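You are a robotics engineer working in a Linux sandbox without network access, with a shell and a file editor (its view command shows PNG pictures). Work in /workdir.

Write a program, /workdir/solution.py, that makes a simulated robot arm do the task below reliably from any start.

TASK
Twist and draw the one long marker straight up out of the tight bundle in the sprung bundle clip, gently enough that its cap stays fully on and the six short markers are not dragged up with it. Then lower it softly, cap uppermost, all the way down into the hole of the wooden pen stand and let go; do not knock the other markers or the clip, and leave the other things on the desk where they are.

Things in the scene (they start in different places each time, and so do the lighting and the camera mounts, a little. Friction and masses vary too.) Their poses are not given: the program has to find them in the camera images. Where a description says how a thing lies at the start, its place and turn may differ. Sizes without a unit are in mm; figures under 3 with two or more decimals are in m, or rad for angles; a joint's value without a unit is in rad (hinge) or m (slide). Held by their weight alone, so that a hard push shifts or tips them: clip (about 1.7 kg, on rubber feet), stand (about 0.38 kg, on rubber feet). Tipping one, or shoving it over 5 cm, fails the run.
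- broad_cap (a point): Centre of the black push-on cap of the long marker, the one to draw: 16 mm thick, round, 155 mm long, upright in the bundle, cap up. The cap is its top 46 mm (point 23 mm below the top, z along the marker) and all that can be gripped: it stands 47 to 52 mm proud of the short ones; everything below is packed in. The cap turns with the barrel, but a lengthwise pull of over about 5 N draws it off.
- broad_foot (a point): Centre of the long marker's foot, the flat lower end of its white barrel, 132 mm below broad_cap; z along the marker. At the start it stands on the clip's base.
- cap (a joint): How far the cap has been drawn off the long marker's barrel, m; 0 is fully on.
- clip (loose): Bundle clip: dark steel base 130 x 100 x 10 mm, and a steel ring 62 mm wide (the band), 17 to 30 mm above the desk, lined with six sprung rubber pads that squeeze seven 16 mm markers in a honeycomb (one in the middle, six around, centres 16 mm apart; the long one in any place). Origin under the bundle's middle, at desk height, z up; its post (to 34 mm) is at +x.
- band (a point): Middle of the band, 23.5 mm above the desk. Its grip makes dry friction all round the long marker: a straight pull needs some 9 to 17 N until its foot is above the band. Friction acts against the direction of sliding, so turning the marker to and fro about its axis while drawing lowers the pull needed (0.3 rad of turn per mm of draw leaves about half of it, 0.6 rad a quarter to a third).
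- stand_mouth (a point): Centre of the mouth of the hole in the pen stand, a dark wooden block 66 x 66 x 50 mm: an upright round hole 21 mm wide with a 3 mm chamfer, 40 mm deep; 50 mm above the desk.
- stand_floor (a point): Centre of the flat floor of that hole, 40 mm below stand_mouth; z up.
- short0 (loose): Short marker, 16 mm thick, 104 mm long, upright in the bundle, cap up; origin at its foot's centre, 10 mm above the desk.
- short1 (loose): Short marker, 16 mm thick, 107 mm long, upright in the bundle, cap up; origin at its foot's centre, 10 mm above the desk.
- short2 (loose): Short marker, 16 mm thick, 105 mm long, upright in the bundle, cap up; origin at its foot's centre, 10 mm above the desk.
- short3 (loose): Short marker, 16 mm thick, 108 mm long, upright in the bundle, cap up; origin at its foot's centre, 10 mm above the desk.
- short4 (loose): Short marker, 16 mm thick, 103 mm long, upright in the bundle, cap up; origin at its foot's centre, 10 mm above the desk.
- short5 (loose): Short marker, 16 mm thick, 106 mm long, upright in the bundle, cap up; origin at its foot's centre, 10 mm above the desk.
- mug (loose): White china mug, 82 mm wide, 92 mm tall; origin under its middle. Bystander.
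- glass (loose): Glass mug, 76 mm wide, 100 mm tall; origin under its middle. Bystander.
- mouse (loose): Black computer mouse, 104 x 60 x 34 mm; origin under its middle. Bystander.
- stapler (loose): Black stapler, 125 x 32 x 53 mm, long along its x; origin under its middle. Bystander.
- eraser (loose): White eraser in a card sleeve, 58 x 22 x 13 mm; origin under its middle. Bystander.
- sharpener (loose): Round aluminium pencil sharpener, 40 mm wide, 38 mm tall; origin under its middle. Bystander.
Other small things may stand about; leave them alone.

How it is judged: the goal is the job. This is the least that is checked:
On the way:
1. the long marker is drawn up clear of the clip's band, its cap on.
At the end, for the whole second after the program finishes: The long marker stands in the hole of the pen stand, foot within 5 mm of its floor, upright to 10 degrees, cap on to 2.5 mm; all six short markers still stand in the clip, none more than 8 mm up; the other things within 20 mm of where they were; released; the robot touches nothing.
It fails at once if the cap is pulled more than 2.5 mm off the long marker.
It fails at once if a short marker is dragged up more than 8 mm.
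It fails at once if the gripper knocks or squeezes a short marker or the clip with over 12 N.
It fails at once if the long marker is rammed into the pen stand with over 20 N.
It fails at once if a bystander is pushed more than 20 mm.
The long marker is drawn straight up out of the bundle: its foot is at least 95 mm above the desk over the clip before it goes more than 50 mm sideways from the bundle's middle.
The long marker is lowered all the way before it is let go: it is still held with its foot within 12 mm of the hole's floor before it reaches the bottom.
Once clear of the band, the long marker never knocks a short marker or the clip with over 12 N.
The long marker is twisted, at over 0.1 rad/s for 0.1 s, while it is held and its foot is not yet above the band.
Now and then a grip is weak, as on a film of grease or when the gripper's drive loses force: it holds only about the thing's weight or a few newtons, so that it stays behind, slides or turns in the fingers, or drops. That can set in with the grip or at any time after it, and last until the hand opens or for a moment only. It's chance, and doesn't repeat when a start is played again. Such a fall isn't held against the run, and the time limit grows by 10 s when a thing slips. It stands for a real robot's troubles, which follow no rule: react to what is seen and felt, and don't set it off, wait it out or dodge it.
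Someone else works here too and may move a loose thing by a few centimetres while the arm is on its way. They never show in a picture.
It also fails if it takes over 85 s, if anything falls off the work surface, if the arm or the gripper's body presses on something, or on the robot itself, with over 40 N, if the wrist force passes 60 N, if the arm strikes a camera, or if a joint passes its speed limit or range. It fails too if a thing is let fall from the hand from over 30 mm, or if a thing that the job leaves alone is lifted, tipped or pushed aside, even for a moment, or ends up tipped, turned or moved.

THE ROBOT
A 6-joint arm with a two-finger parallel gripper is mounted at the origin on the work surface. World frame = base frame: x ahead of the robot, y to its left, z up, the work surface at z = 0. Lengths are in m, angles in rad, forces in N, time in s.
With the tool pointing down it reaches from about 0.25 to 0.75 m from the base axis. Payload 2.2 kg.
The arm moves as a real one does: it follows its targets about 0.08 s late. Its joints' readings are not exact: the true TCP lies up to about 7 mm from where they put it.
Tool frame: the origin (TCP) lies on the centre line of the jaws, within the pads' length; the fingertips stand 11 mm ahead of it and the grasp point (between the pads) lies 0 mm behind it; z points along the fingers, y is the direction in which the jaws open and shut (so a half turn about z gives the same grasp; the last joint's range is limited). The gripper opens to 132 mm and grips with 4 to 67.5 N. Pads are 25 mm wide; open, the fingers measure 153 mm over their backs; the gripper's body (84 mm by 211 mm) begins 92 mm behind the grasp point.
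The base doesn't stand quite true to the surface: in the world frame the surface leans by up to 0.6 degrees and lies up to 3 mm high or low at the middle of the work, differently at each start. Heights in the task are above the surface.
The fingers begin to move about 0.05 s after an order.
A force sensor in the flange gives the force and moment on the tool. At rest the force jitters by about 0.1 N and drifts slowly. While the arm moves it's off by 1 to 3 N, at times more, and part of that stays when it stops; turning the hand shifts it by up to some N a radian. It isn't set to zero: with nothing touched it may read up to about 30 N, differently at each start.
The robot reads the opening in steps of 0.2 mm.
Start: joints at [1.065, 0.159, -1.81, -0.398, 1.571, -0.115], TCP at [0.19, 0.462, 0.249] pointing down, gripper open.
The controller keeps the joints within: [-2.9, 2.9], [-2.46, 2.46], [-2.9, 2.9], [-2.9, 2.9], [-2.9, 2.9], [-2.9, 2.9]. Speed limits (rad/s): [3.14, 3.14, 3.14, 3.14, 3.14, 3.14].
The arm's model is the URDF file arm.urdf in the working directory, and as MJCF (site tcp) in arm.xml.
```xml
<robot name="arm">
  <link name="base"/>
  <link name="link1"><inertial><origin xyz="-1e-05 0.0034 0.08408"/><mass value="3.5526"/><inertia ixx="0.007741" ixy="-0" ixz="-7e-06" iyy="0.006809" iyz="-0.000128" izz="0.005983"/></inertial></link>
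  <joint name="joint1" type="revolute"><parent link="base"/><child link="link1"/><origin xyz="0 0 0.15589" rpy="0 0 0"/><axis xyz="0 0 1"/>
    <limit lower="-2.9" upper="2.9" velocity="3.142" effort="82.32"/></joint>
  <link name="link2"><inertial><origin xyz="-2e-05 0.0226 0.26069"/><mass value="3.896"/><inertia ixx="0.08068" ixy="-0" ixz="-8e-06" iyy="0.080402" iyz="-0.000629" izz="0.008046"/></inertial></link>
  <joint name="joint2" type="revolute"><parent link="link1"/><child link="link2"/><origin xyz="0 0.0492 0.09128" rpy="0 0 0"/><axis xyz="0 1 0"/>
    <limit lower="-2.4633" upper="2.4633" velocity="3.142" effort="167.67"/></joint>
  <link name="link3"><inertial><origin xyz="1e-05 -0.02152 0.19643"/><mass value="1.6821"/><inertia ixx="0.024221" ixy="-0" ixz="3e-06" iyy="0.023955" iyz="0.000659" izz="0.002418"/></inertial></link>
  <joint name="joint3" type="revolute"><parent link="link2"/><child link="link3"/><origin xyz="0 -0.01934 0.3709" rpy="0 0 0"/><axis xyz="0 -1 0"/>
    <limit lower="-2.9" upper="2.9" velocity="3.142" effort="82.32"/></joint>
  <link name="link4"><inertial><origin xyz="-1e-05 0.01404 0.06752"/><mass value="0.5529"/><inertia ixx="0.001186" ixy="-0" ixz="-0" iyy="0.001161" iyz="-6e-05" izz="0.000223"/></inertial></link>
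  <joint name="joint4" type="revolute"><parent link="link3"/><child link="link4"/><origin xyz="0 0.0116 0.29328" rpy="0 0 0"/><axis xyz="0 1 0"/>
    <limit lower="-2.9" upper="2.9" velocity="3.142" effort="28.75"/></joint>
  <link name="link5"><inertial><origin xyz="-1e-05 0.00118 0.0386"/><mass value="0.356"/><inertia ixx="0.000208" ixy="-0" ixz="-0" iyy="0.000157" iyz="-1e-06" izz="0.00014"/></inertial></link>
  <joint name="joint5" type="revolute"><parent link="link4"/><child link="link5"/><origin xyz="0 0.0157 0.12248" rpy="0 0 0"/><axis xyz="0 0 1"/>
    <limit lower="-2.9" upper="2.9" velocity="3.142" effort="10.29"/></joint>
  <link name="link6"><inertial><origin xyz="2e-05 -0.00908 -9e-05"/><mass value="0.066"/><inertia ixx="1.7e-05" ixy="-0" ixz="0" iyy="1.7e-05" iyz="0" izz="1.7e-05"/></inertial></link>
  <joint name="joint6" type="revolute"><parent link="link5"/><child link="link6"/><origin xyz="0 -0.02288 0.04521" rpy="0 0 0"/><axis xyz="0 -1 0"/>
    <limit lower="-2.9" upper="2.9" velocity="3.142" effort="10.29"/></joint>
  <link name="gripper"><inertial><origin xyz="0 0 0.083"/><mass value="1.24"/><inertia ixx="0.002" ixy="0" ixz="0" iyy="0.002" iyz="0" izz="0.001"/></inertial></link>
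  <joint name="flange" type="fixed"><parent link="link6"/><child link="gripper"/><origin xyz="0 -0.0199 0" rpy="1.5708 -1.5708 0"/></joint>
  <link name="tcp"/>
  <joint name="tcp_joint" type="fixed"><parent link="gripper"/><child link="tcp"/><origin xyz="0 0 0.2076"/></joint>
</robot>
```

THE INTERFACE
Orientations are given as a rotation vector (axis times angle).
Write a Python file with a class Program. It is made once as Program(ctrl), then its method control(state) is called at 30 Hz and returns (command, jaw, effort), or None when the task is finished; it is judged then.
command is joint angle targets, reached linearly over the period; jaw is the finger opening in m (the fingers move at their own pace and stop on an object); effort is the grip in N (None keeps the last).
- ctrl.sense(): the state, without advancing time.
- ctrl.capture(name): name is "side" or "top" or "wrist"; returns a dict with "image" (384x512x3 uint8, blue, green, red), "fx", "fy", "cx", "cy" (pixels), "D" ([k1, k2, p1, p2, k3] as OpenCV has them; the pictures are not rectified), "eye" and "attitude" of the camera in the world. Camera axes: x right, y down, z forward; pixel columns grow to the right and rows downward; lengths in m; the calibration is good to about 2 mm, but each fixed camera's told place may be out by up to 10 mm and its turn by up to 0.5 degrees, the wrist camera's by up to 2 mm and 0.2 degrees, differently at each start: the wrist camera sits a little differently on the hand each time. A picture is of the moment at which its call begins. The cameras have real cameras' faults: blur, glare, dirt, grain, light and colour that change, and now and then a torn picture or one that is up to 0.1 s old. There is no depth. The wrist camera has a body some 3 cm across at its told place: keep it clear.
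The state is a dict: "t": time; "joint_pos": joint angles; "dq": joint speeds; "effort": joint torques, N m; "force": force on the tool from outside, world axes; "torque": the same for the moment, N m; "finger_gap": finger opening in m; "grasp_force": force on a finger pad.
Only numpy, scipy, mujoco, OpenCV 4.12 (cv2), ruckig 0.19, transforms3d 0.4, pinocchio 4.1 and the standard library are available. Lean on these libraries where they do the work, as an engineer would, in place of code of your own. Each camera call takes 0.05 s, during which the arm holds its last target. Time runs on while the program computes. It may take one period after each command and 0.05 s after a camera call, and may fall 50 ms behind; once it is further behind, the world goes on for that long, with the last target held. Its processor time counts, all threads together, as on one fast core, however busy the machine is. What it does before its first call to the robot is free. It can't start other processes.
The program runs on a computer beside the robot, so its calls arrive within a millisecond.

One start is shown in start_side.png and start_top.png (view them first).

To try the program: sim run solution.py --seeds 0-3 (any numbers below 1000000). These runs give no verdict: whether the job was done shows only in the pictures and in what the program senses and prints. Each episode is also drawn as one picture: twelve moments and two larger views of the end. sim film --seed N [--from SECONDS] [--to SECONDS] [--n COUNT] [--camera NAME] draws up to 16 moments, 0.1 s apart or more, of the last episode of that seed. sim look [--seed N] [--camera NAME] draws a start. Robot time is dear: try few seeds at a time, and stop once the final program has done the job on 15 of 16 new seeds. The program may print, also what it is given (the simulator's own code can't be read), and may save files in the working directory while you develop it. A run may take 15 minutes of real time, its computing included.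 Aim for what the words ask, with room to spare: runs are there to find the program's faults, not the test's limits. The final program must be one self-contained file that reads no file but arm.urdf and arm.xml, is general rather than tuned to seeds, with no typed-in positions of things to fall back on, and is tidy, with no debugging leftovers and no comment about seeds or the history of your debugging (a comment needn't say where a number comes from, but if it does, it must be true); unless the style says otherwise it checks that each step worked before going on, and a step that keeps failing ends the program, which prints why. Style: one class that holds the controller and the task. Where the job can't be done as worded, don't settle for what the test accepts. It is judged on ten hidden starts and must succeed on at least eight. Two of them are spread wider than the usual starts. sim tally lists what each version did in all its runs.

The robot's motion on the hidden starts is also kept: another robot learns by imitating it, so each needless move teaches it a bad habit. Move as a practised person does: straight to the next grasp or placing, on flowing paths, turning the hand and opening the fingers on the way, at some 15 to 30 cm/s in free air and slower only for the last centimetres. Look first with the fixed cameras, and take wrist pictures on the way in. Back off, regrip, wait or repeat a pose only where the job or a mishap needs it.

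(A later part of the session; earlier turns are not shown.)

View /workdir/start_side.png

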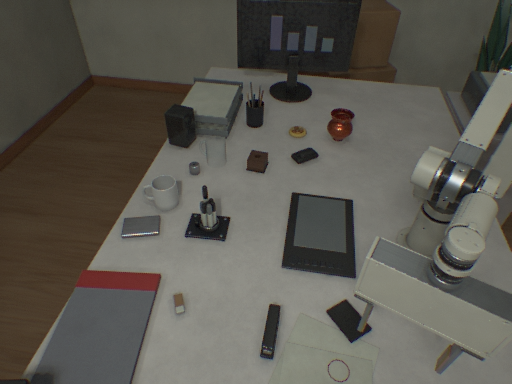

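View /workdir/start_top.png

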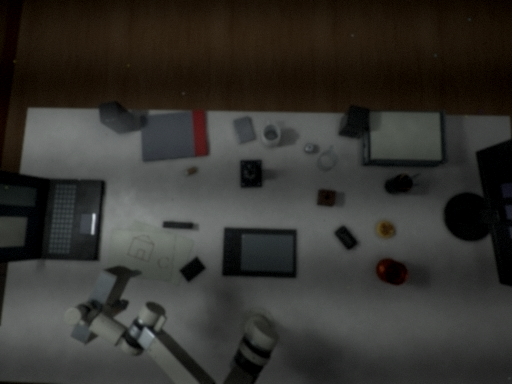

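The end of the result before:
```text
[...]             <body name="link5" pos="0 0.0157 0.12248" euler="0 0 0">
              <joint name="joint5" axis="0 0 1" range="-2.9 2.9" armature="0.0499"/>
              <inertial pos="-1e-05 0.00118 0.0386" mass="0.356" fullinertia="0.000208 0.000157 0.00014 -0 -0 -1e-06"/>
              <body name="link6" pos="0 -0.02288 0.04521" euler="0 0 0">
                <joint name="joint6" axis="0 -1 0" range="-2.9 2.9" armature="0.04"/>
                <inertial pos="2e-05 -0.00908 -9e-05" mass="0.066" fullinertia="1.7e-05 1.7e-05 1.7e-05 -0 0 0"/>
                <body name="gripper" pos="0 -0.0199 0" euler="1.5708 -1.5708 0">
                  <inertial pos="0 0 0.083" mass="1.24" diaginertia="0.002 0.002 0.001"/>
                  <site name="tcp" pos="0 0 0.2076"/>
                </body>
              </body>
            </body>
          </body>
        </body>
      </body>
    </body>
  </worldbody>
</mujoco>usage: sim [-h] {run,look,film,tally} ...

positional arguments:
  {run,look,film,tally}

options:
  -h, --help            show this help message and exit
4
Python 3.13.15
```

```bash
cd /workdir; for c in run look film tally; do sim $c --help; done; ls pics; sim look --seed 1; sim look --seed 1 --camera wrist; ls pics
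```

```text
usage: sim run [-h] [--seeds SEEDS] [--film] program

positional arguments:
  program

options:
  -h, --help     show this help message and exit
  --seeds SEEDS
  --film
usage: sim look [-h] [--seed SEED] [--camera CAMERA]

options:
  -h, --help       show this help message and exit
  --seed SEED
  --camera CAMERA
usage: sim film [-h] [--seed SEED] [--from START] [--to STOP] [--n N]
                [--camera CAMERA]

options:
  -h, --help       show this help message and exit
  --seed SEED
  --from START
  --to STOP
  --n N
  --camera CAMERA
usage: sim tally [-h] [program]

positional arguments:
  program

options:
  -h, --help  show this help message and exit
picture: /workdir/pics/look_1.png
picture: /workdir/pics/look_2.png
look_1.png
look_2.png
```

View /workdir/pics/look_1.png

View /workdir/pics/look_2.png

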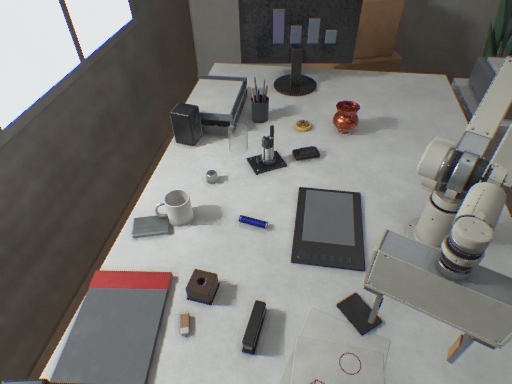

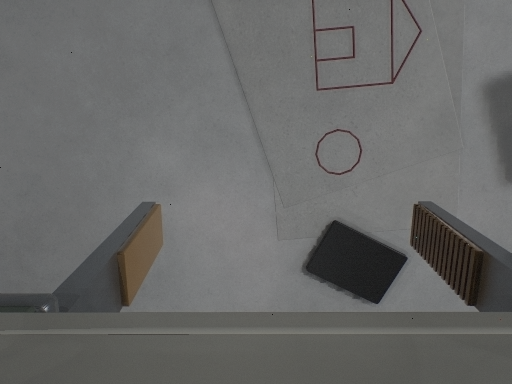

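```bash
cd /workdir; mkdir -p dev data; cat > dev/cap.py <<'E'
import pickle, time, os, numpy as np
class Program:
    def __init__(s, ctrl):
        s.c=ctrl
    def control(s, st):
        d={'state':st}
        for k in range(2):
            for n in ('side','top','wrist'):
                d[n+str(k)]=s.c.capture(n)
        i=len([f for f in os.listdir('data') if f.startswith('start')])
        pickle.dump(d,open(f'data/start{i:02d}.pkl','wb'))
        if i==0:
            print(st)
        for n in ('side','top','wrist'):
            print(n,{k:np.round(v,4) for k,v in d[n+'0'].items() if k!='image'})
        return None
E
time sim run dev/cap.py --seeds 0-3; ls data pics
```

```text
seed 0: ran (1.6 s)
  peaks (forces smoothed over 0.04 s; joint_speed as a share of its limit): {'wrist_N': 0.17, 'joint_speed': 0.0}
  printed:
    side {'fx': np.float64(368.6293), 'fy': np.float64(368.6293), 'cx': np.float64(255.5), 'cy': np.float64(191.5), 'D': array([-0.,  0.,  0.,  0.,  0.]), 'eye': array([0.4079, 0.7949, 0.8876]), 'attitude': array([-0.2819,  2.8163, -1.2172])}
    top {'fx': np.float64(278.592), 'fy': np.float64(278.592), 'cx': np.float64(259.2333), 'cy': np.float64(194.8707), 'D': array([0., 0., 0., 0., 0.]), 'eye': array([ 0.4499, -0.0291,  1.2469]), 'attitude': array([-2.1609,  2.1834, -0.0974])}
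    wrist {'fx': np.float64(394.696), 'fy': np.float64(394.696), 'cx': np.float64(253.036), 'cy': np.float64(173.66), 'D': array([0., 0., 0., 0., 0.]), 'eye': array([0.2021, 0.5374, 0.4365]), 'attitude': array([ 2.852 , -0.5651, -0.0673])}
seed 1: ran (1.6 s)
  peaks (forces smoothed over 0.04 s; joint_speed as a share of its limit): {'wrist_N': 0.04, 'joint_speed': 0.0}
  printed:
    {'t': 0.0, 'joint_pos': array([ 1.06541516,  0.15947337, -1.8106433 , -0.39715095,  1.57081348,
           -0.11458714]), 'dq': array([-3.00298531e-04,  2.62960709e-05, -1.53055524e-03, -3.02772736e-04,
            1.89734803e-03,  1.33181249e-03]), 'effort': array([ -0.08854556, -22.91235928,  11.81565667,  -3.02621486,
             0.02882827,   0.04048303]), 'force': array([  1.5892539 , -10.44285794,  -4.69661732]), 'torque': array([-0.1048147 ,  0.04772868, -0.12601483]), 'grasp_force': 0.0, 'finger_gap': 0.1323}
    side {'fx': np.float64(368.6293), 'fy': np.float64(368.6293), 'cx': np.float64(255.5), 'cy': np.float64(191.5), 'D': array([-0.,  0.,  0.,  0.,  0.]), 'eye': array([0.4148, 0.8143, 0.8958]), 'attitude': array([-0.2184,  2.8159, -1.2136])}
    top {'fx': np.float64(278.592), 'fy': np.float64(278.592), 'cx': np.float64(259.2333), 'cy': np.float64(194.8707), 'D': array([0., 0., 0., 0., 0.]), 'eye': array([ 0.4376, -0.0094,  1.263 ]), 'attitude': array([-2.149 ,  2.1929, -0.0989])}
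    wrist {'fx': np.float64(394.696), 'fy': np.float64(394.696), 'cx': np.float64(253.036), 'cy': np.float64(173.66), 'D': array([0., 0., 0., 0., 0.]), 'eye': array([0.2021, 0.5374, 0.4365]), 'attitude': array([ 2.852 , -0.5651, -0.0673])}
seed 2: ran (1.6 s)
  peaks (forces smoothed over 0.04 s; joint_speed as a share of its limit): {'wrist_N': 0.02, 'joint_speed': 0.0}
  printed:
    side {'fx': np.float64(368.6293), 'fy': np.float64(368.6293), 'cx': np.float64(255.5), 'cy': np.float64(191.5), 'D': array([-0.,  0.,  0.,  0.,  0.]), 'eye': array([0.4032, 0.8138, 0.9227]), 'attitude': array([-0.2756,  2.8042, -1.1959])}
    top {'fx': np.float64(278.592), 'fy': np.float64(278.592), 'cx': np.float64(259.2333), 'cy': np.float64(194.8707), 'D': array([0., 0., 0., 0., 0.]), 'eye': array([ 0.4399, -0.0039,  1.2713]), 'attitude': array([-2.1934,  2.1612, -0.1301])}
    wrist {'fx': np.float64(394.696), 'fy': np.float64(394.696), 'cx': np.float64(253.036), 'cy': np.float64(173.66), 'D': array([0., 0., 0., 0., 0.]), 'eye': array([0.2021, 0.5374, 0.4365]), 'attitude': array([ 2.852 , -0.5651, -0.0673])}
seed 3: ran (1.6 s)
  peaks (forces smoothed over 0.04 s; joint_speed as a share of its limit): {'wrist_N': 0.17, 'joint_speed': 0.0}
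  printed:
    side {'fx': np.float64(368.6293), 'fy': np.float64(368.6293), 'cx': np.float64(255.5), 'cy': np.float64(191.5), 'D': array([-0.,  0.,  0.,  0.,  0.]), 'eye': array([0.3785, 0.825 , 0.8814]), 'attitude': array([-0.2534,  2.7788, -1.2633])}
    top {'fx': np.float64(278.592), 'fy': np.float64(278.592), 'cx': np.float64(259.2333), 'cy': np.float64(194.8707), 'D': array([0., 0., 0., 0., 0.]), 'eye': array([ 0.4421, -0.0152,  1.2687]), 'attitude': array([-2.202 ,  2.1514, -0.0744])}
    wrist {'fx': np.float64(394.696), 'fy': np.float64(394.696), 'cx': np.float64(253.036), 'cy': np.float64(173.66), 'D': array([0., 0., 0., 0., 0.]), 'eye': array([0.2021, 0.5374, 0.4365]), 'attitude': array([ 2.852 , -0.5651, -0.0672])}
4 run
data:
start00.pkl
start01.pkl
start02.pkl
start03.pkl

pics:
look_1.png
look_2.png

real	0m7.428s
user	0m0.034s
sys	0m0.008s
```

```bash
cd /workdir; rm data/*; cat > dev/cap.py <<'E'
import pickle, numpy as np
class Program:
    def __init__(s, ctrl):
        s.c=ctrl
    def control(s, st):
        d={'state':st}
        for k in range(2):
            for n in ('side','top','wrist'):
                d[n+str(k)]=s.c.capture(n)
        tag='%d'%abs(d['side0']['eye'][0]*1e7)
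        pickle.dump(d,open(f'data/tmp{tag}.pkl','wb'))
        print('TAG',tag)
        return None
E
cat > dev/ren.py <<'E'
import sys,re,os
seed=None
for l in sys.stdin:
    print(l,end='')
    m=re.match(r'seed (\d+):',l)
    if m: seed=int(m.group(1))
    m=re.search(r'TAG (\d+)',l)
    if m: os.rename(f'data/tmp{m.group(1)}.pkl',f'data/{sys.argv[1]}{seed:03d}.pkl')
E
sim run dev/cap.py --seeds 0-19 | python dev/ren.py start >/dev/null; ls data
python - <<'E'
import pickle,cv2,numpy as np
for cam in ('side','top'):
  for b in range(2):
    ims=[pickle.load(open(f'data/start{i:03d}.pkl','rb'))[cam+'0']['image'] for i in range(b*9,b*9+9)]
    cv2.imwrite(f'pics/m_{cam}{b}.png',np.vstack([np.hstack(ims[r*3:r*3+3]) for r in range(3)]))
E
```

View /workdir/pics/m_side0.png

View /workdir/pics/m_top0.png

View /workdir/pics/m_side1.png

View /workdir/pics/m_top1.png

```text
start000.pkl
start001.pkl
start002.pkl
start003.pkl
start004.pkl
start005.pkl
start006.pkl
start007.pkl
start008.pkl
start009.pkl
start010.pkl
start011.pkl
start012.pkl
start013.pkl
start014.pkl
start015.pkl
start016.pkl
start017.pkl
start018.pkl
start019.pkl
```

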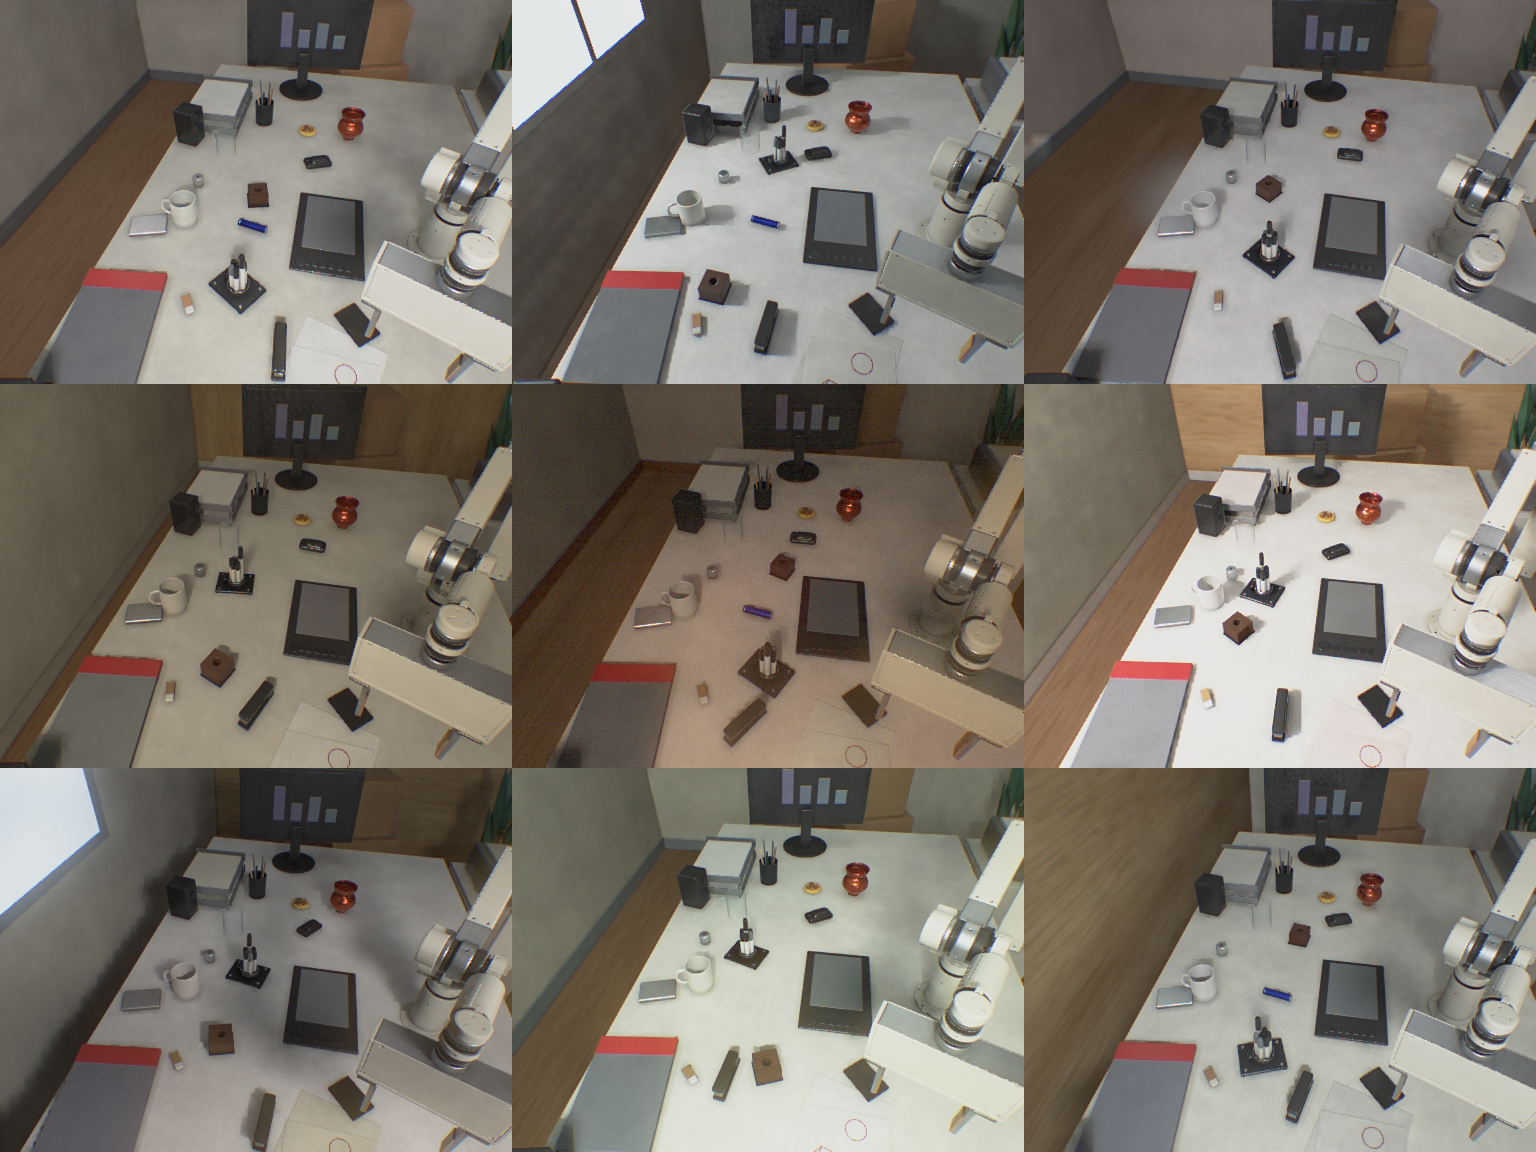

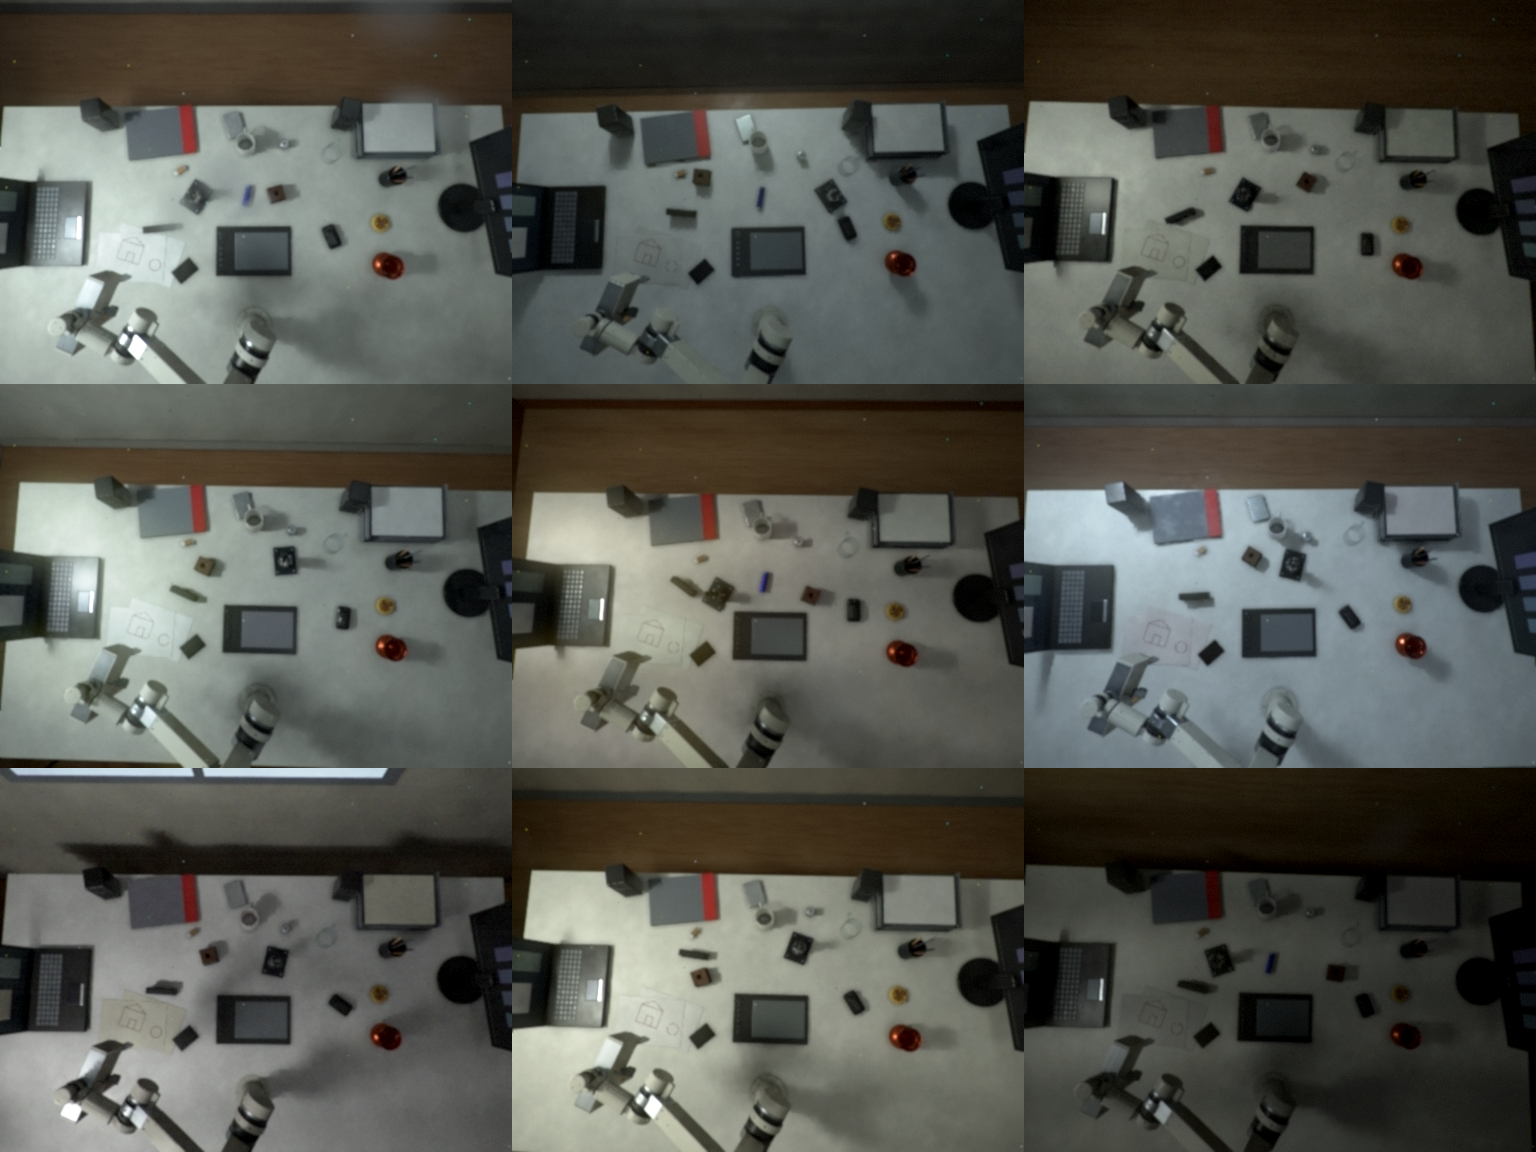

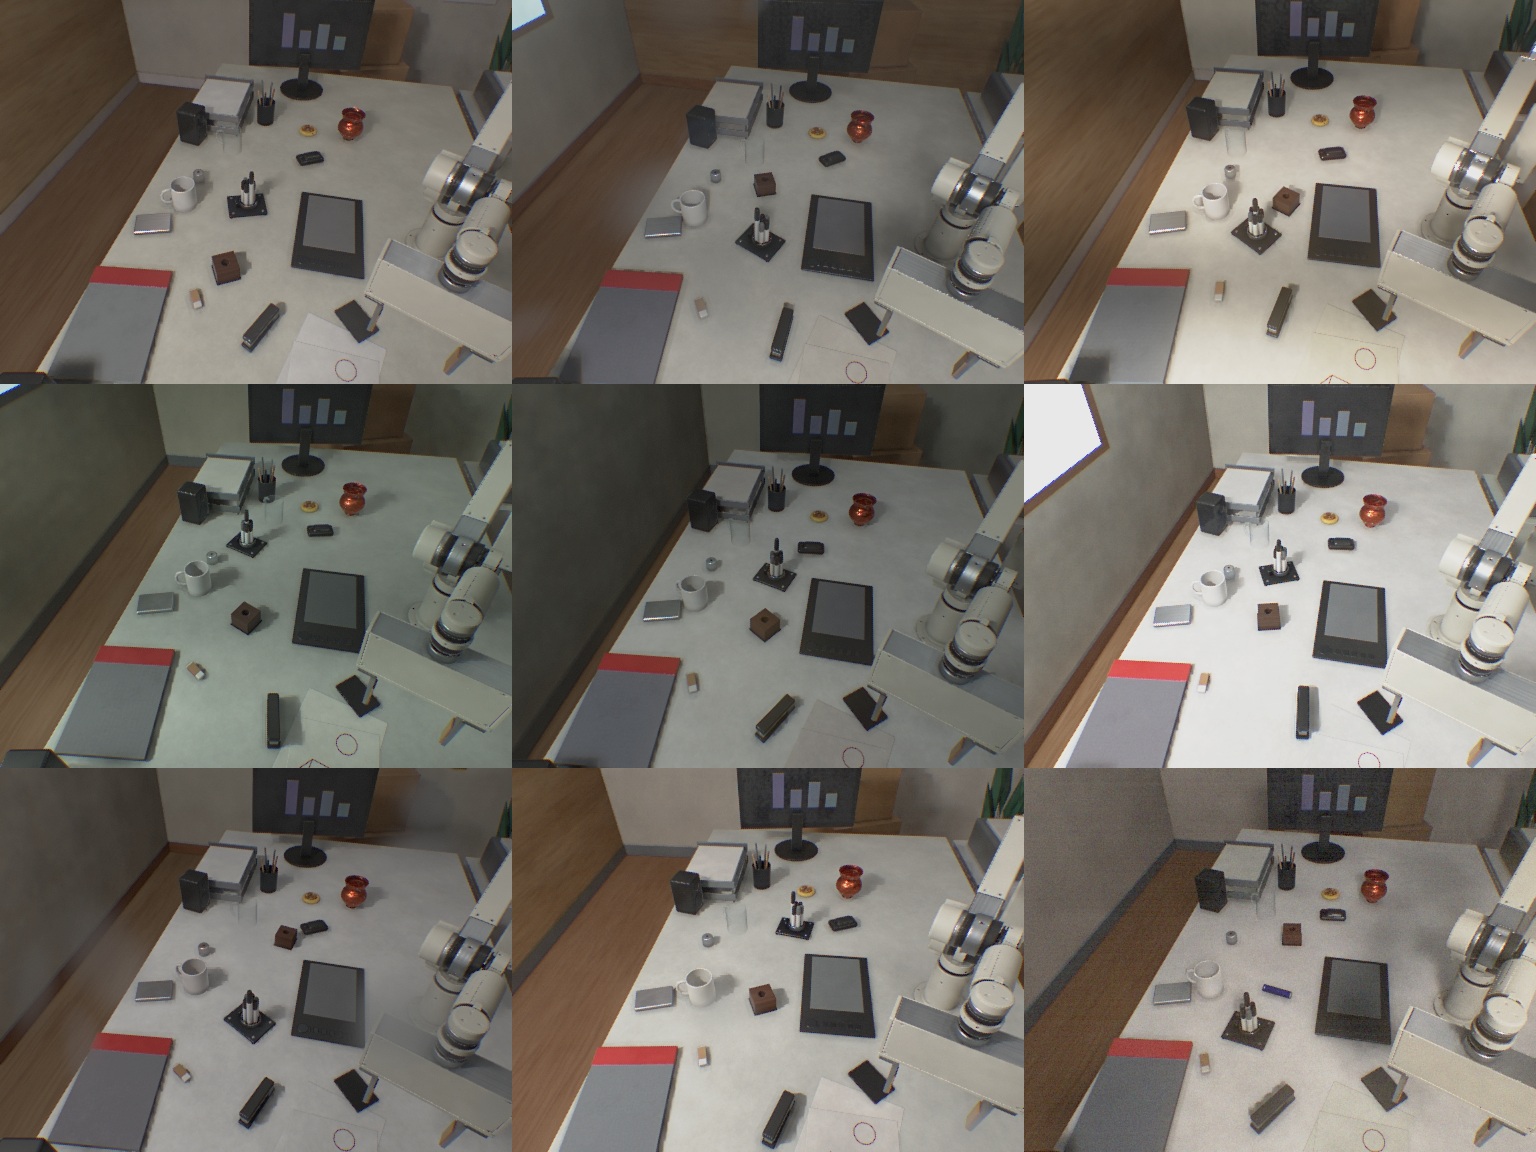

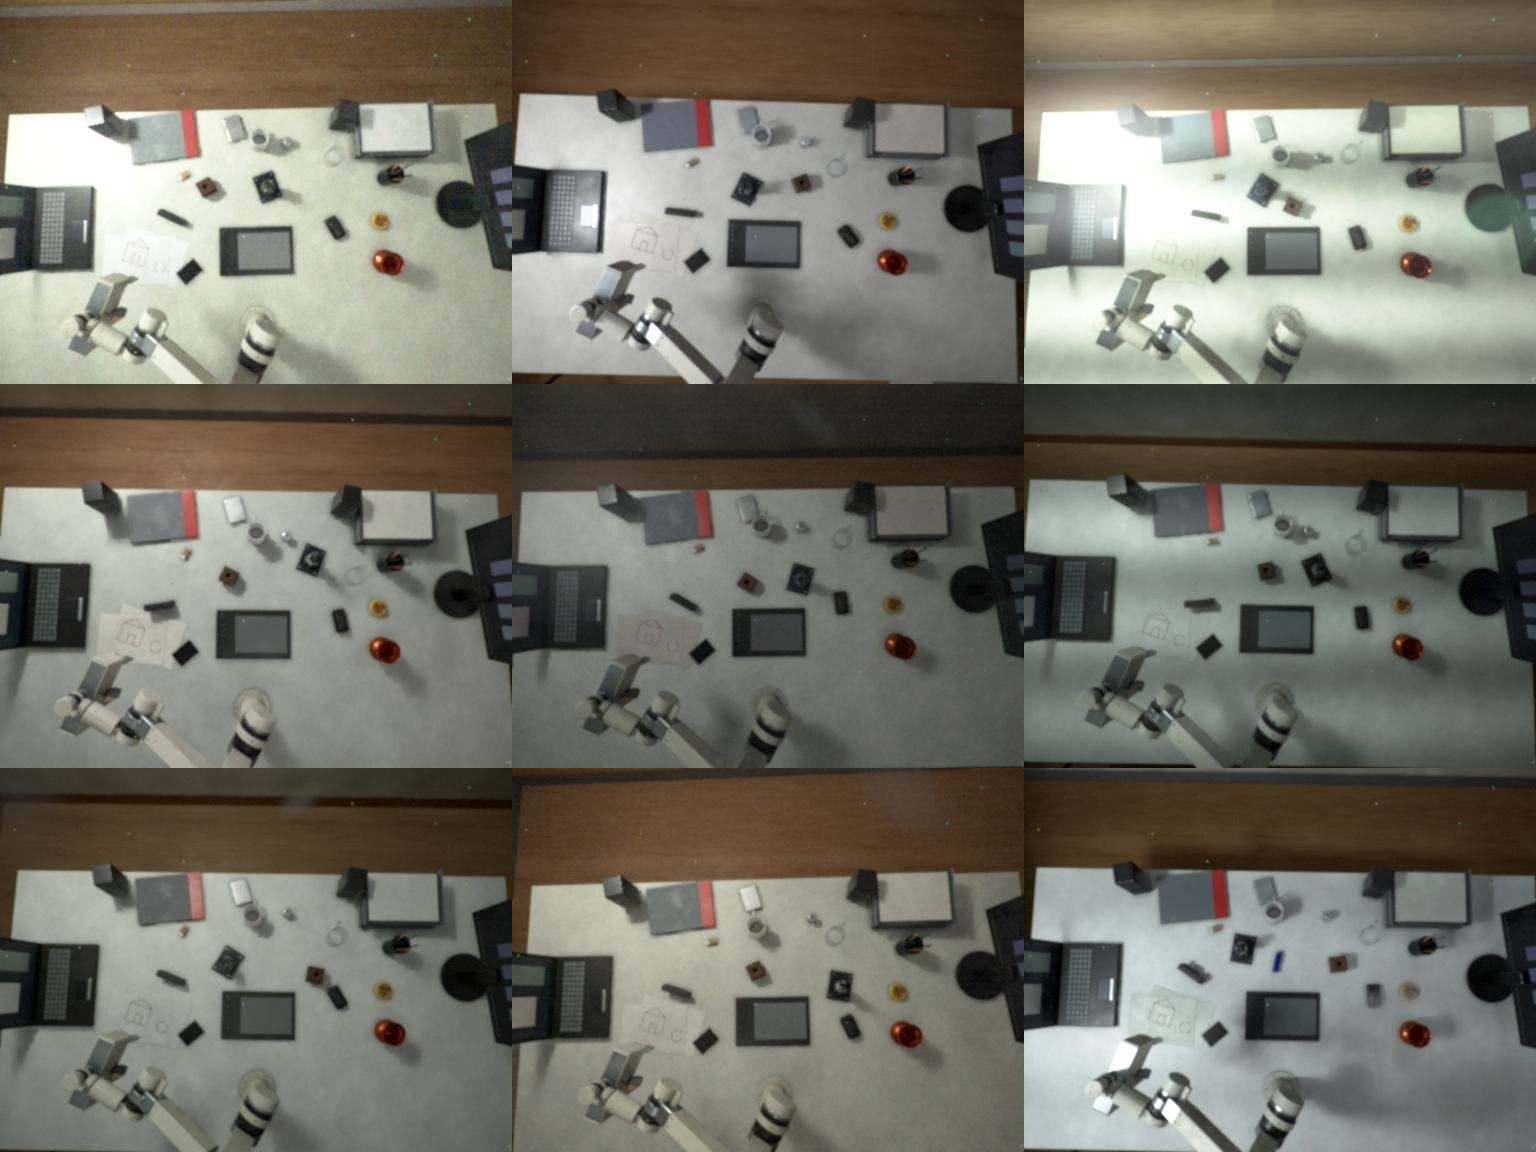

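```bash
cd /workdir; python - <<'E'
import pickle,cv2,numpy as np
L=lambda i,c: pickle.load(open(f'data/start{i:03d}.pkl','rb'))[c+'0']['image']
def crop(im,x,y,r,s): return cv2.resize(im[y-r:y+r,x-r:x+r],None,fx=s,fy=s,interpolation=cv2.INTER_CUBIC)
a=[crop(L(0,'side'),237,280,40,5),crop(L(1,'side'),267,152,40,5),crop(L(4,'side'),255,282,40,5),crop(L(5,'side'),238,195,40,5)]
b=[crop(L(0,'top'),195,196,40,5),crop(L(1,'top'),319,196,40,5),crop(L(4,'top'),206,210,40,5),crop(L(5,'top'),255,180,40,5)]
c=[crop(L(0,'side'),257,195,40,5),crop(L(1,'side'),203,287,40,5),crop(L(4,'side'),270,182,40,5),crop(L(5,'side'),214,244,40,5)]
cv2.imwrite('pics/z.png',np.vstack([np.hstack(a),np.hstack(b),np.hstack(c)]))
import mujoco
from scipy.spatial.transform import Rotation as R
m=mujoco.MjModel.from_xml_path('arm.xml');d=mujoco.MjData(m)
for i in range(3):
  D=pickle.load(open(f'data/start{i:03d}.pkl','rb'))
  d.qpos[:]=D['state']['joint_pos'];mujoco.mj_forward(m,d)
  Rt=d.site_xmat[0].reshape(3,3);p=d.site_xpos[0]
  w=D['wrist0'];print(p,Rt.round(3));print(Rt.T@(w['eye']-p),(Rt.T@R.from_rotvec(w['attitude']).as_matrix()).round(4),w['D'],D['side0']['D'],D['top0']['D'])
E
```

View /workdir/pics/z.png

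```text
[0.19026567 0.46190211 0.24863494] [[ 0.381  0.925 -0.001]
 [ 0.925 -0.381 -0.002]
 [-0.002 -0.    -1.   ]]
[ 0.07392557 -0.01789966 -0.18802974] [[-4.000e-04 -9.723e-01 -2.336e-01]
 [ 1.000e+00 -5.000e-04  3.000e-04]
 [-4.000e-04 -2.336e-01  9.723e-01]] [0. 0. 0. 0. 0.] [-0.  0.  0.  0.  0.] [0. 0. 0. 0. 0.]
[0.19023658 0.46189057 0.24859548] [[ 0.381  0.925 -0.001]
 [ 0.925 -0.381 -0.002]
 [-0.002 -0.    -1.   ]]
[ 0.07392488 -0.0178884  -0.18805338] [[-4.000e-04 -9.723e-01 -2.336e-01]
 [ 1.000e+00 -5.000e-04  3.000e-04]
 [-4.000e-04 -2.336e-01  9.723e-01]] [0. 0. 0. 0. 0.] [-0.  0.  0.  0.  0.] [0. 0. 0. 0. 0.]
[0.19023248 0.46189193 0.24859472] [[ 0.381  0.925 -0.001]
 [ 0.925 -0.381 -0.002]
 [-0.002 -0.    -1.   ]]
[ 0.07392659 -0.01787087 -0.18804937] [[-4.000e-04 -9.723e-01 -2.335e-01]
 [ 1.000e+00 -5.000e-04  3.000e-04]
 [-4.000e-04 -2.335e-01  9.723e-01]] [0. 0. 0. 0. 0.] [-0.  0.  0.  0.  0.] [0. 0. 0. 0. 0.]
```

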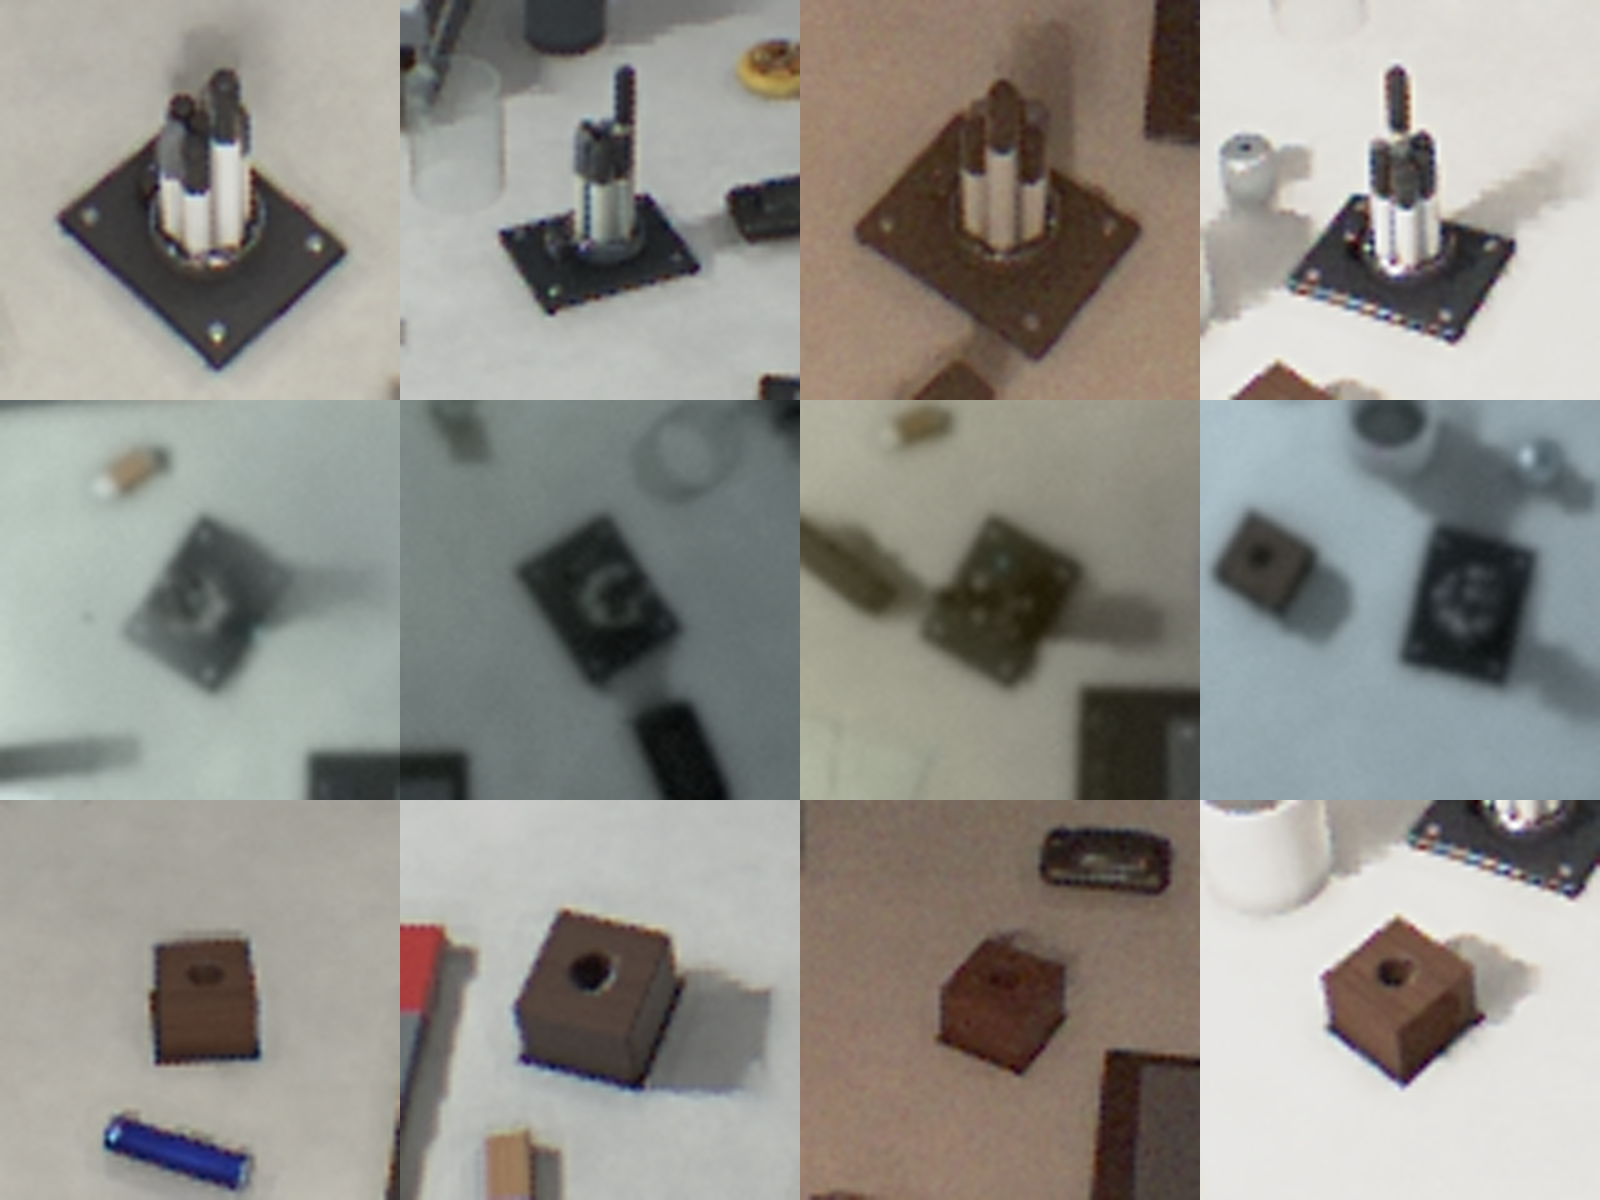

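```bash
cd /workdir; cat > dev/vis0.py <<'E'
import cv2, numpy as np
from scipy.spatial.transform import Rotation
cv2.setNumThreads(1)
class View:
    def __init__(s,shot):
        s.img=shot['image']; s.eye=np.array(shot['eye']); s.R=Rotation.from_rotvec(shot['attitude']).as_matrix()
        s.f=np.array([shot['fx'],shot['fy']]); s.c=np.array([shot['cx'],shot['cy']])
        s.gray=cv2.GaussianBlur(s.img.astype(np.float32).mean(2),(0,0),0.7)
    def px(s,P):
        q=(np.asarray(P)-s.eye)@s.R
        return q[...,:2]/q[...,2:]*s.f+s.c
    def hit(s,uv,z):
        d=s.R@np.r_[(np.asarray(uv)-s.c)/s.f,1]
        return s.eye+d*(z-s.eye[2])/d[2]
def box(x,y,yaw,a,b,z0,z1):
    c,s=np.cos(yaw),np.sin(yaw)
    return np.array([[x+c*i*a/2-s*j*b/2,y+s*i*a/2+c*j*b/2,z] for z in (z0,z1) for i,j in((1,1),(-1,1),(-1,-1),(1,-1))])
A=np.linspace(0,2*np.pi,16,endpoint=False)
def cyl(x,y,r,z0,z1):
    return np.vstack([np.c_[x+r*np.cos(A),y+r*np.sin(A),np.full(16,z)] for z in (z0,z1)])
def clip_parts(x,y,yaw): return [(box(x,y,yaw,.13,.1,0,.01),0),(cyl(x,y,.022,.03,.08),.8),(cyl(x,y,.022,.085,.115),0.1)]
def stand_parts(x,y,yaw): return [(box(x,y,yaw,.066,.066,0,.05),0.25),(cyl(x,y,.011,.05,.05),0)]
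def match(v,parts,xy,reach):
    pts=[v.px(p) for p,_ in parts]; allp=np.vstack(pts)
    scale=v.f[0]/np.linalg.norm(v.eye-np.r_[xy,0]); rim=int(round(.014*scale))+1; r=int(reach*scale)+1
    lo=np.floor(allp.min(0)).astype(int)-rim; hi=np.ceil(allp.max(0)).astype(int)+rim+1
    if (lo-r<0).any() or (hi+r>(512,384)).any(): return -1,xy,None
    T=np.full((hi-lo)[::-1],255,np.uint8)
    M=np.zeros_like(T)
    for p,(_,sh) in zip(pts,parts):
        h=cv2.convexHull(np.round((p-lo)*16).astype(np.int32))
        cv2.fillConvexPoly(T,h,int(255*sh),cv2.LINE_8,4); cv2.fillConvexPoly(M,h,1,cv2.LINE_8,4)
    body=M>0
    M=cv2.dilate(M,cv2.getStructuringElement(cv2.MORPH_ELLIPSE,(2*rim+1,)*2))
    T=cv2.GaussianBlur(T.astype(np.float32),(0,0),.8)
    S=cv2.matchTemplate(v.gray[lo[1]-r:hi[1]+r,lo[0]-r:hi[0]+r],T,cv2.TM_CCOEFF_NORMED,mask=M.astype(np.float32))
    _,sc,_,at=cv2.minMaxLoc(np.nan_to_num(S,posinf=0,neginf=0))
    sh=np.array(at)-r
    P=v.img[lo[1]+sh[1]:hi[1]+sh[1],lo[0]+sh[0]:hi[0]+sh[0]]
    a=np.median(P[body],0)+3;b=np.median(P[(M>0)&~body],0)+3
    red=np.log(a[2]/a[1]/(b[2]/b[1]))
    return sc,v.hit(v.px(np.r_[xy,.02])+sh,.02)[:2],(red,a.mean()/b.mean())
def blobs(v,size,n):
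    s=v.f[0]/v.eye[2]*size
    L=np.log(v.gray+5)
    d=cv2.GaussianBlur(L,(0,0),s*.6)-cv2.GaussianBlur(L,(0,0),s*.3)
    k=int(s*.6)|1
    ys,xs=np.nonzero((d==cv2.dilate(d,np.ones((k,k))))&(d>.03))
    out=[]
    for i in np.argsort(-d[ys,xs]):
        p=v.hit((xs[i],ys[i]),.02)[:2]
        if .2<np.hypot(*p)<.8: out.append(p)
    return out[:n]
def find(top,side,parts,size,period):
    res=[]
    for p in blobs(top,size,25):
        sc,q,col,yaw=max((match(top,parts(*p,yaw),p,.015)+(yaw,) for yaw in np.arange(0,period,np.pi/12)),key=lambda t:t[0])
        res.append((sc,q,col,yaw))
    res.sort(key=lambda t:-t[0]);out=[]
    for sc,q,col,yaw in res[:6]:
        s2,q2,col2,y2=max((match(side,parts(*q,y),q,.03)+(y,) for y in yaw+np.array([-.13,0,.13])),key=lambda t:t[0])
        out.append((sc,s2,q,q2,y2,col,col2))
    out.sort(key=lambda t:-t[0]-t[1])
    return out
if __name__=='__main__':
    import pickle,time,glob
    np.set_printoptions(precision=3,suppress=True)
    for f in sorted(glob.glob('data/start*')):
        D=pickle.load(open(f,'rb'));t=time.time()
        top,side=View(D['top0']),View(D['side0'])
        for nm,a in (('clip',(clip_parts,.115,np.pi)),('stand',(stand_parts,.07,np.pi/2))):
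            o=find(top,side,*a)
            print(f[-7:-4],nm,' | '.join('%.2f %.2f %s %s %s'%(c[0],c[1],c[2],np.round((c[3]-c[2])*1e3),np.round(np.r_[c[5] or 0,c[6] or 0],2)) for c in o[:2]))
        print('  t',round(time.time()-t,2))
E
python dev/vis0.py
```

```text
000 clip 0.88 0.86 [0.562 0.25 ] [-13.   7.] [-0.02  0.54  0.02  0.39] | 0.65 0.56 [ 0.381 -0.35 ] [-7. -8.] [-0.01  0.64 -0.01  0.97]
000 stand 0.91 0.98 [ 0.567 -0.104] [-6. 14.] [0.12 0.44 0.28 0.4 ] | 0.89 0.67 [0.242 0.294] [-3. 10.] [-0.03  0.36  0.05  0.35]
  t 0.77
001 clip 0.92 0.88 [ 0.545 -0.273] [  6. -18.] [-0.03  0.38  0.02  0.36] | 0.67 0.62 [0.345 0.127] [  7. -18.] [-0.07  0.5   0.04  0.56]
001 stand 0.89 0.91 [0.639 0.305] [ 8. -8.] [0.11 0.39 0.19 0.38] | 0.91 0.65 [0.228 0.303] [-2. 14.] [-0.08  0.2   0.02  0.34]
  t 0.66
002 clip 0.93 0.88 [0.569 0.147] [ 1. 12.] [-0.03  0.22  0.13  0.32] | 0.67 0.61 [0.36  0.115] [9. 5.] [-0.07  0.35  0.02  0.58]
002 stand 0.91 0.97 [ 0.628 -0.128] [ 4. 17.] [0.29 0.31 0.26 0.39] | 0.90 0.66 [0.241 0.296] [13. 14.] [-0.04  0.12  0.04  0.36]
  t 0.67
003 clip 0.90 0.86 [ 0.628 -0.116] [-1.  5.] [-0.04  0.33  0.02  0.37] | 0.73 0.58 [0.593 0.227] [2. 4.] [0.03 0.57 0.19 0.51]
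003 stand 0.80 0.91 [0.593 0.236] [ 0. 20.] [0.1  0.57 0.28 0.47] | 0.88 0.63 [0.235 0.284] [ 0. 31.] [-0.07  0.41  0.03  0.31]
  t 0.64
004 clip 0.88 0.87 [0.492 0.235] [2. 4.] [0.01 0.4  0.13 0.46] | 0.65 0.59 [0.351 0.111] [ 3. -3.] [0.02 0.49 0.18 0.67]
004 stand 0.89 0.97 [ 0.486 -0.182] [10.  7.] [0.29 0.4  0.33 0.46] | 0.90 0.72 [0.227 0.293] [16. 11.] [0.08 0.36 0.17 0.45]
  t 0.64
005 clip 0.91 0.87 [ 0.615 -0.068] [-1.  5.] [-0.06  0.34  0.06  0.36] | 0.67 0.61 [0.354 0.113] [ 0. -4.] [-0.02  0.4   0.01  0.54]
005 stand 0.88 0.93 [0.65  0.114] [1. 8.] [0.13 0.41 0.29 0.4 ] | 0.92 0.64 [0.237 0.291] [3. 3.] [0.02 0.2  0.03 0.29]
  t 0.59
006 clip 0.95 0.90 [ 0.572 -0.099] [2. 6.] [-0.03  0.29  0.03  0.36] | 0.71 0.63 [0.352 0.106] [5. 8.] [0.05 0.34 0.12 0.48]
006 stand 0.88 0.89 [0.595 0.192] [ 6. 12.] [0.25 0.36 0.23 0.5 ] | 0.84 0.80 [ 0.39  -0.389] [-6. 25.] [-0.04  0.24  0.11  0.35]
  t 0.63
007 clip 0.93 0.90 [ 0.633 -0.122] [ 1. 10.] [-0.02  0.29  0.12  0.37] | 0.63 0.57 [0.352 0.107] [6. 1.] [-0.04  0.44  0.08  0.69]
007 stand 0.87 0.94 [0.486 0.3  ] [ 5. 16.] [0.19 0.42 0.2  0.5 ] | 0.89 0.73 [0.235 0.285] [ 8. 15.] [-0.    0.3   0.07  0.43]
  t 0.77
008 clip 0.90 0.89 [0.563 0.249] [-8. -5.] [-0.03  0.25  0.05  0.38] | 0.66 0.58 [0.355 0.106] [ -5. -12.] [-0.09  0.24  0.03  0.6 ]
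008 stand 0.92 0.98 [ 0.517 -0.269] [ -2. -12.] [0.71 0.16 0.34 0.38] | 0.81 0.76 [ 0.378 -0.405] [-4.  6.] [-0.26  0.09  0.02  0.41]
  t 0.72
009 clip 0.92 0.88 [ 0.607 -0.057] [-8. 23.] [-0.04  0.36  0.02  0.36] | 0.67 0.61 [0.367 0.119] [-10.   9.] [-0.    0.38  0.    0.58]
009 stand 0.87 0.91 [0.61  0.213] [-10.  26.] [0.21 0.47 0.29 0.42] | 0.91 0.67 [0.246 0.296] [-0. 20.] [-0.08  0.24 -0.01  0.42]
  t 0.6
010 clip 0.92 0.88 [0.558 0.082] [-0. 16.] [-0.05  0.33  0.01  0.4 ] | 0.64 0.61 [0.355 0.112] [-1.  8.] [-0.01  0.47  0.01  0.6 ]
010 stand 0.92 0.97 [ 0.587 -0.166] [ 3. 23.] [0.23 0.4  0.2  0.45] | 0.84 0.78 [ 0.362 -0.376] [-2. 32.] [0.01 0.33 0.03 0.43]
  t 0.58
011 clip 0.89 0.88 [0.58  0.089] [19.  3.] [-0.03  0.52  0.08  0.44] | 0.71 0.57 [0.269 0.11 ] [18. -1.] [-0.01  0.56  0.07  0.61]
011 stand 0.86 0.91 [ 0.502 -0.046] [20.  3.] [0.12 0.61 0.23 0.46] | 0.89 0.69 [0.226 0.286] [24. 12.] [0.01 0.35 0.1  0.41]
  t 0.73
012 clip 0.89 0.89 [ 0.646 -0.257] [ 9. -5.] [-0.02  0.37  0.04  0.44] | 0.75 0.58 [0.554 0.101] [  6. -15.] [-0.    0.57  0.03  0.58]
012 stand 0.86 0.89 [0.567 0.115] [6. 1.] [0.2  0.42 0.21 0.45] | 0.91 0.62 [0.236 0.297] [5. 7.] [0.06 0.18 0.05 0.32]
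  t 0.64
013 clip 0.94 0.90 [ 0.559 -0.143] [-14.  -3.] [-0.03  0.34  0.05  0.39] | 0.67 0.60 [0.36  0.119] [-11. -14.] [-0.04  0.41  0.01  0.61]
013 stand 0.90 0.95 [0.543 0.096] [-9. -2.] [0.23 0.41 0.25 0.47] | 0.91 0.67 [0.244 0.301] [-18.   5.] [-0.04  0.18  0.07  0.34]
  t 0.6
014 clip 0.92 0.87 [ 0.579 -0.169] [13. -9.] [-0.05  0.27  0.05  0.38] | 0.68 0.62 [0.349 0.12 ] [ 9. -9.] [-0.02  0.46  0.03  0.53]
014 stand 0.84 0.92 [0.564 0.051] [12.  2.] [0.09 0.45 0.2  0.43] | 0.91 0.63 [0.227 0.299] [25.  5.] [-0.05  0.25 -0.    0.28]
  t 0.61
015 clip 0.92 0.90 [0.549 0.143] [-5.  7.] [-0.    0.37  0.03  0.34] | 0.67 0.62 [0.353 0.115] [-3.  3.] [-0.03  0.46  0.02  0.58]
015 stand 0.91 0.91 [ 0.493 -0.248] [-2. 11.] [0.25 0.36 0.3  0.35] | 0.90 0.67 [0.232 0.298] [-3. 19.] [-0.01  0.2   0.02  0.29]
  t 0.58
016 clip 0.92 0.89 [ 0.456 -0.313] [ 16. -11.] [-0.    0.33  0.05  0.42] | 0.68 0.60 [0.346 0.103] [18. -2.] [0.03 0.5  0.07 0.52]
016 stand 0.88 0.92 [0.532 0.06 ] [18.  2.] [0.25 0.42 0.3  0.43] | 0.89 0.68 [0.228 0.285] [19. 16.] [0.03 0.27 0.02 0.29]
  t 0.58
017 clip 0.91 0.90 [0.602 0.189] [ 10. -16.] [-0.05  0.32  0.07  0.4 ] | 0.69 0.57 [0.268 0.119] [  9. -20.] [0.   0.4  0.06 0.73]
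017 stand 0.93 0.98 [ 0.538 -0.234] [ 13. -15.] [0.24 0.4  0.26 0.45] | 0.90 0.67 [0.226 0.298] [ 7. -7.] [-0.02  0.32  0.03  0.5 ]
  t 0.68
018 clip 0.93 0.90 [ 0.52  -0.221] [-5. 11.] [-0.04  0.37  0.03  0.41] | 0.67 0.59 [0.357 0.118] [-0.  4.] [-0.02  0.38 -0.01  0.55]
018 stand 0.85 0.89 [0.583 0.211] [-3. 13.] [0.2  0.42 0.18 0.48] | 0.92 0.68 [0.238 0.296] [-5. 25.] [-0.04  0.19 -0.01  0.35]
  t 0.58
019 clip 0.94 0.88 [ 0.627 -0.212] [ 1. -6.] [-0.01  0.31  0.02  0.39] | 0.64 0.60 [0.363 0.121] [  1. -15.] [-0.01  0.36  0.08  0.63]
019 stand 0.86 0.97 [0.638 0.296] [ 4. -2.] [0.17 0.46 0.27 0.45] | 0.91 0.69 [0.241 0.298] [ 8. -1.] [0.03 0.28 0.04 0.36]
  t 0.71
```

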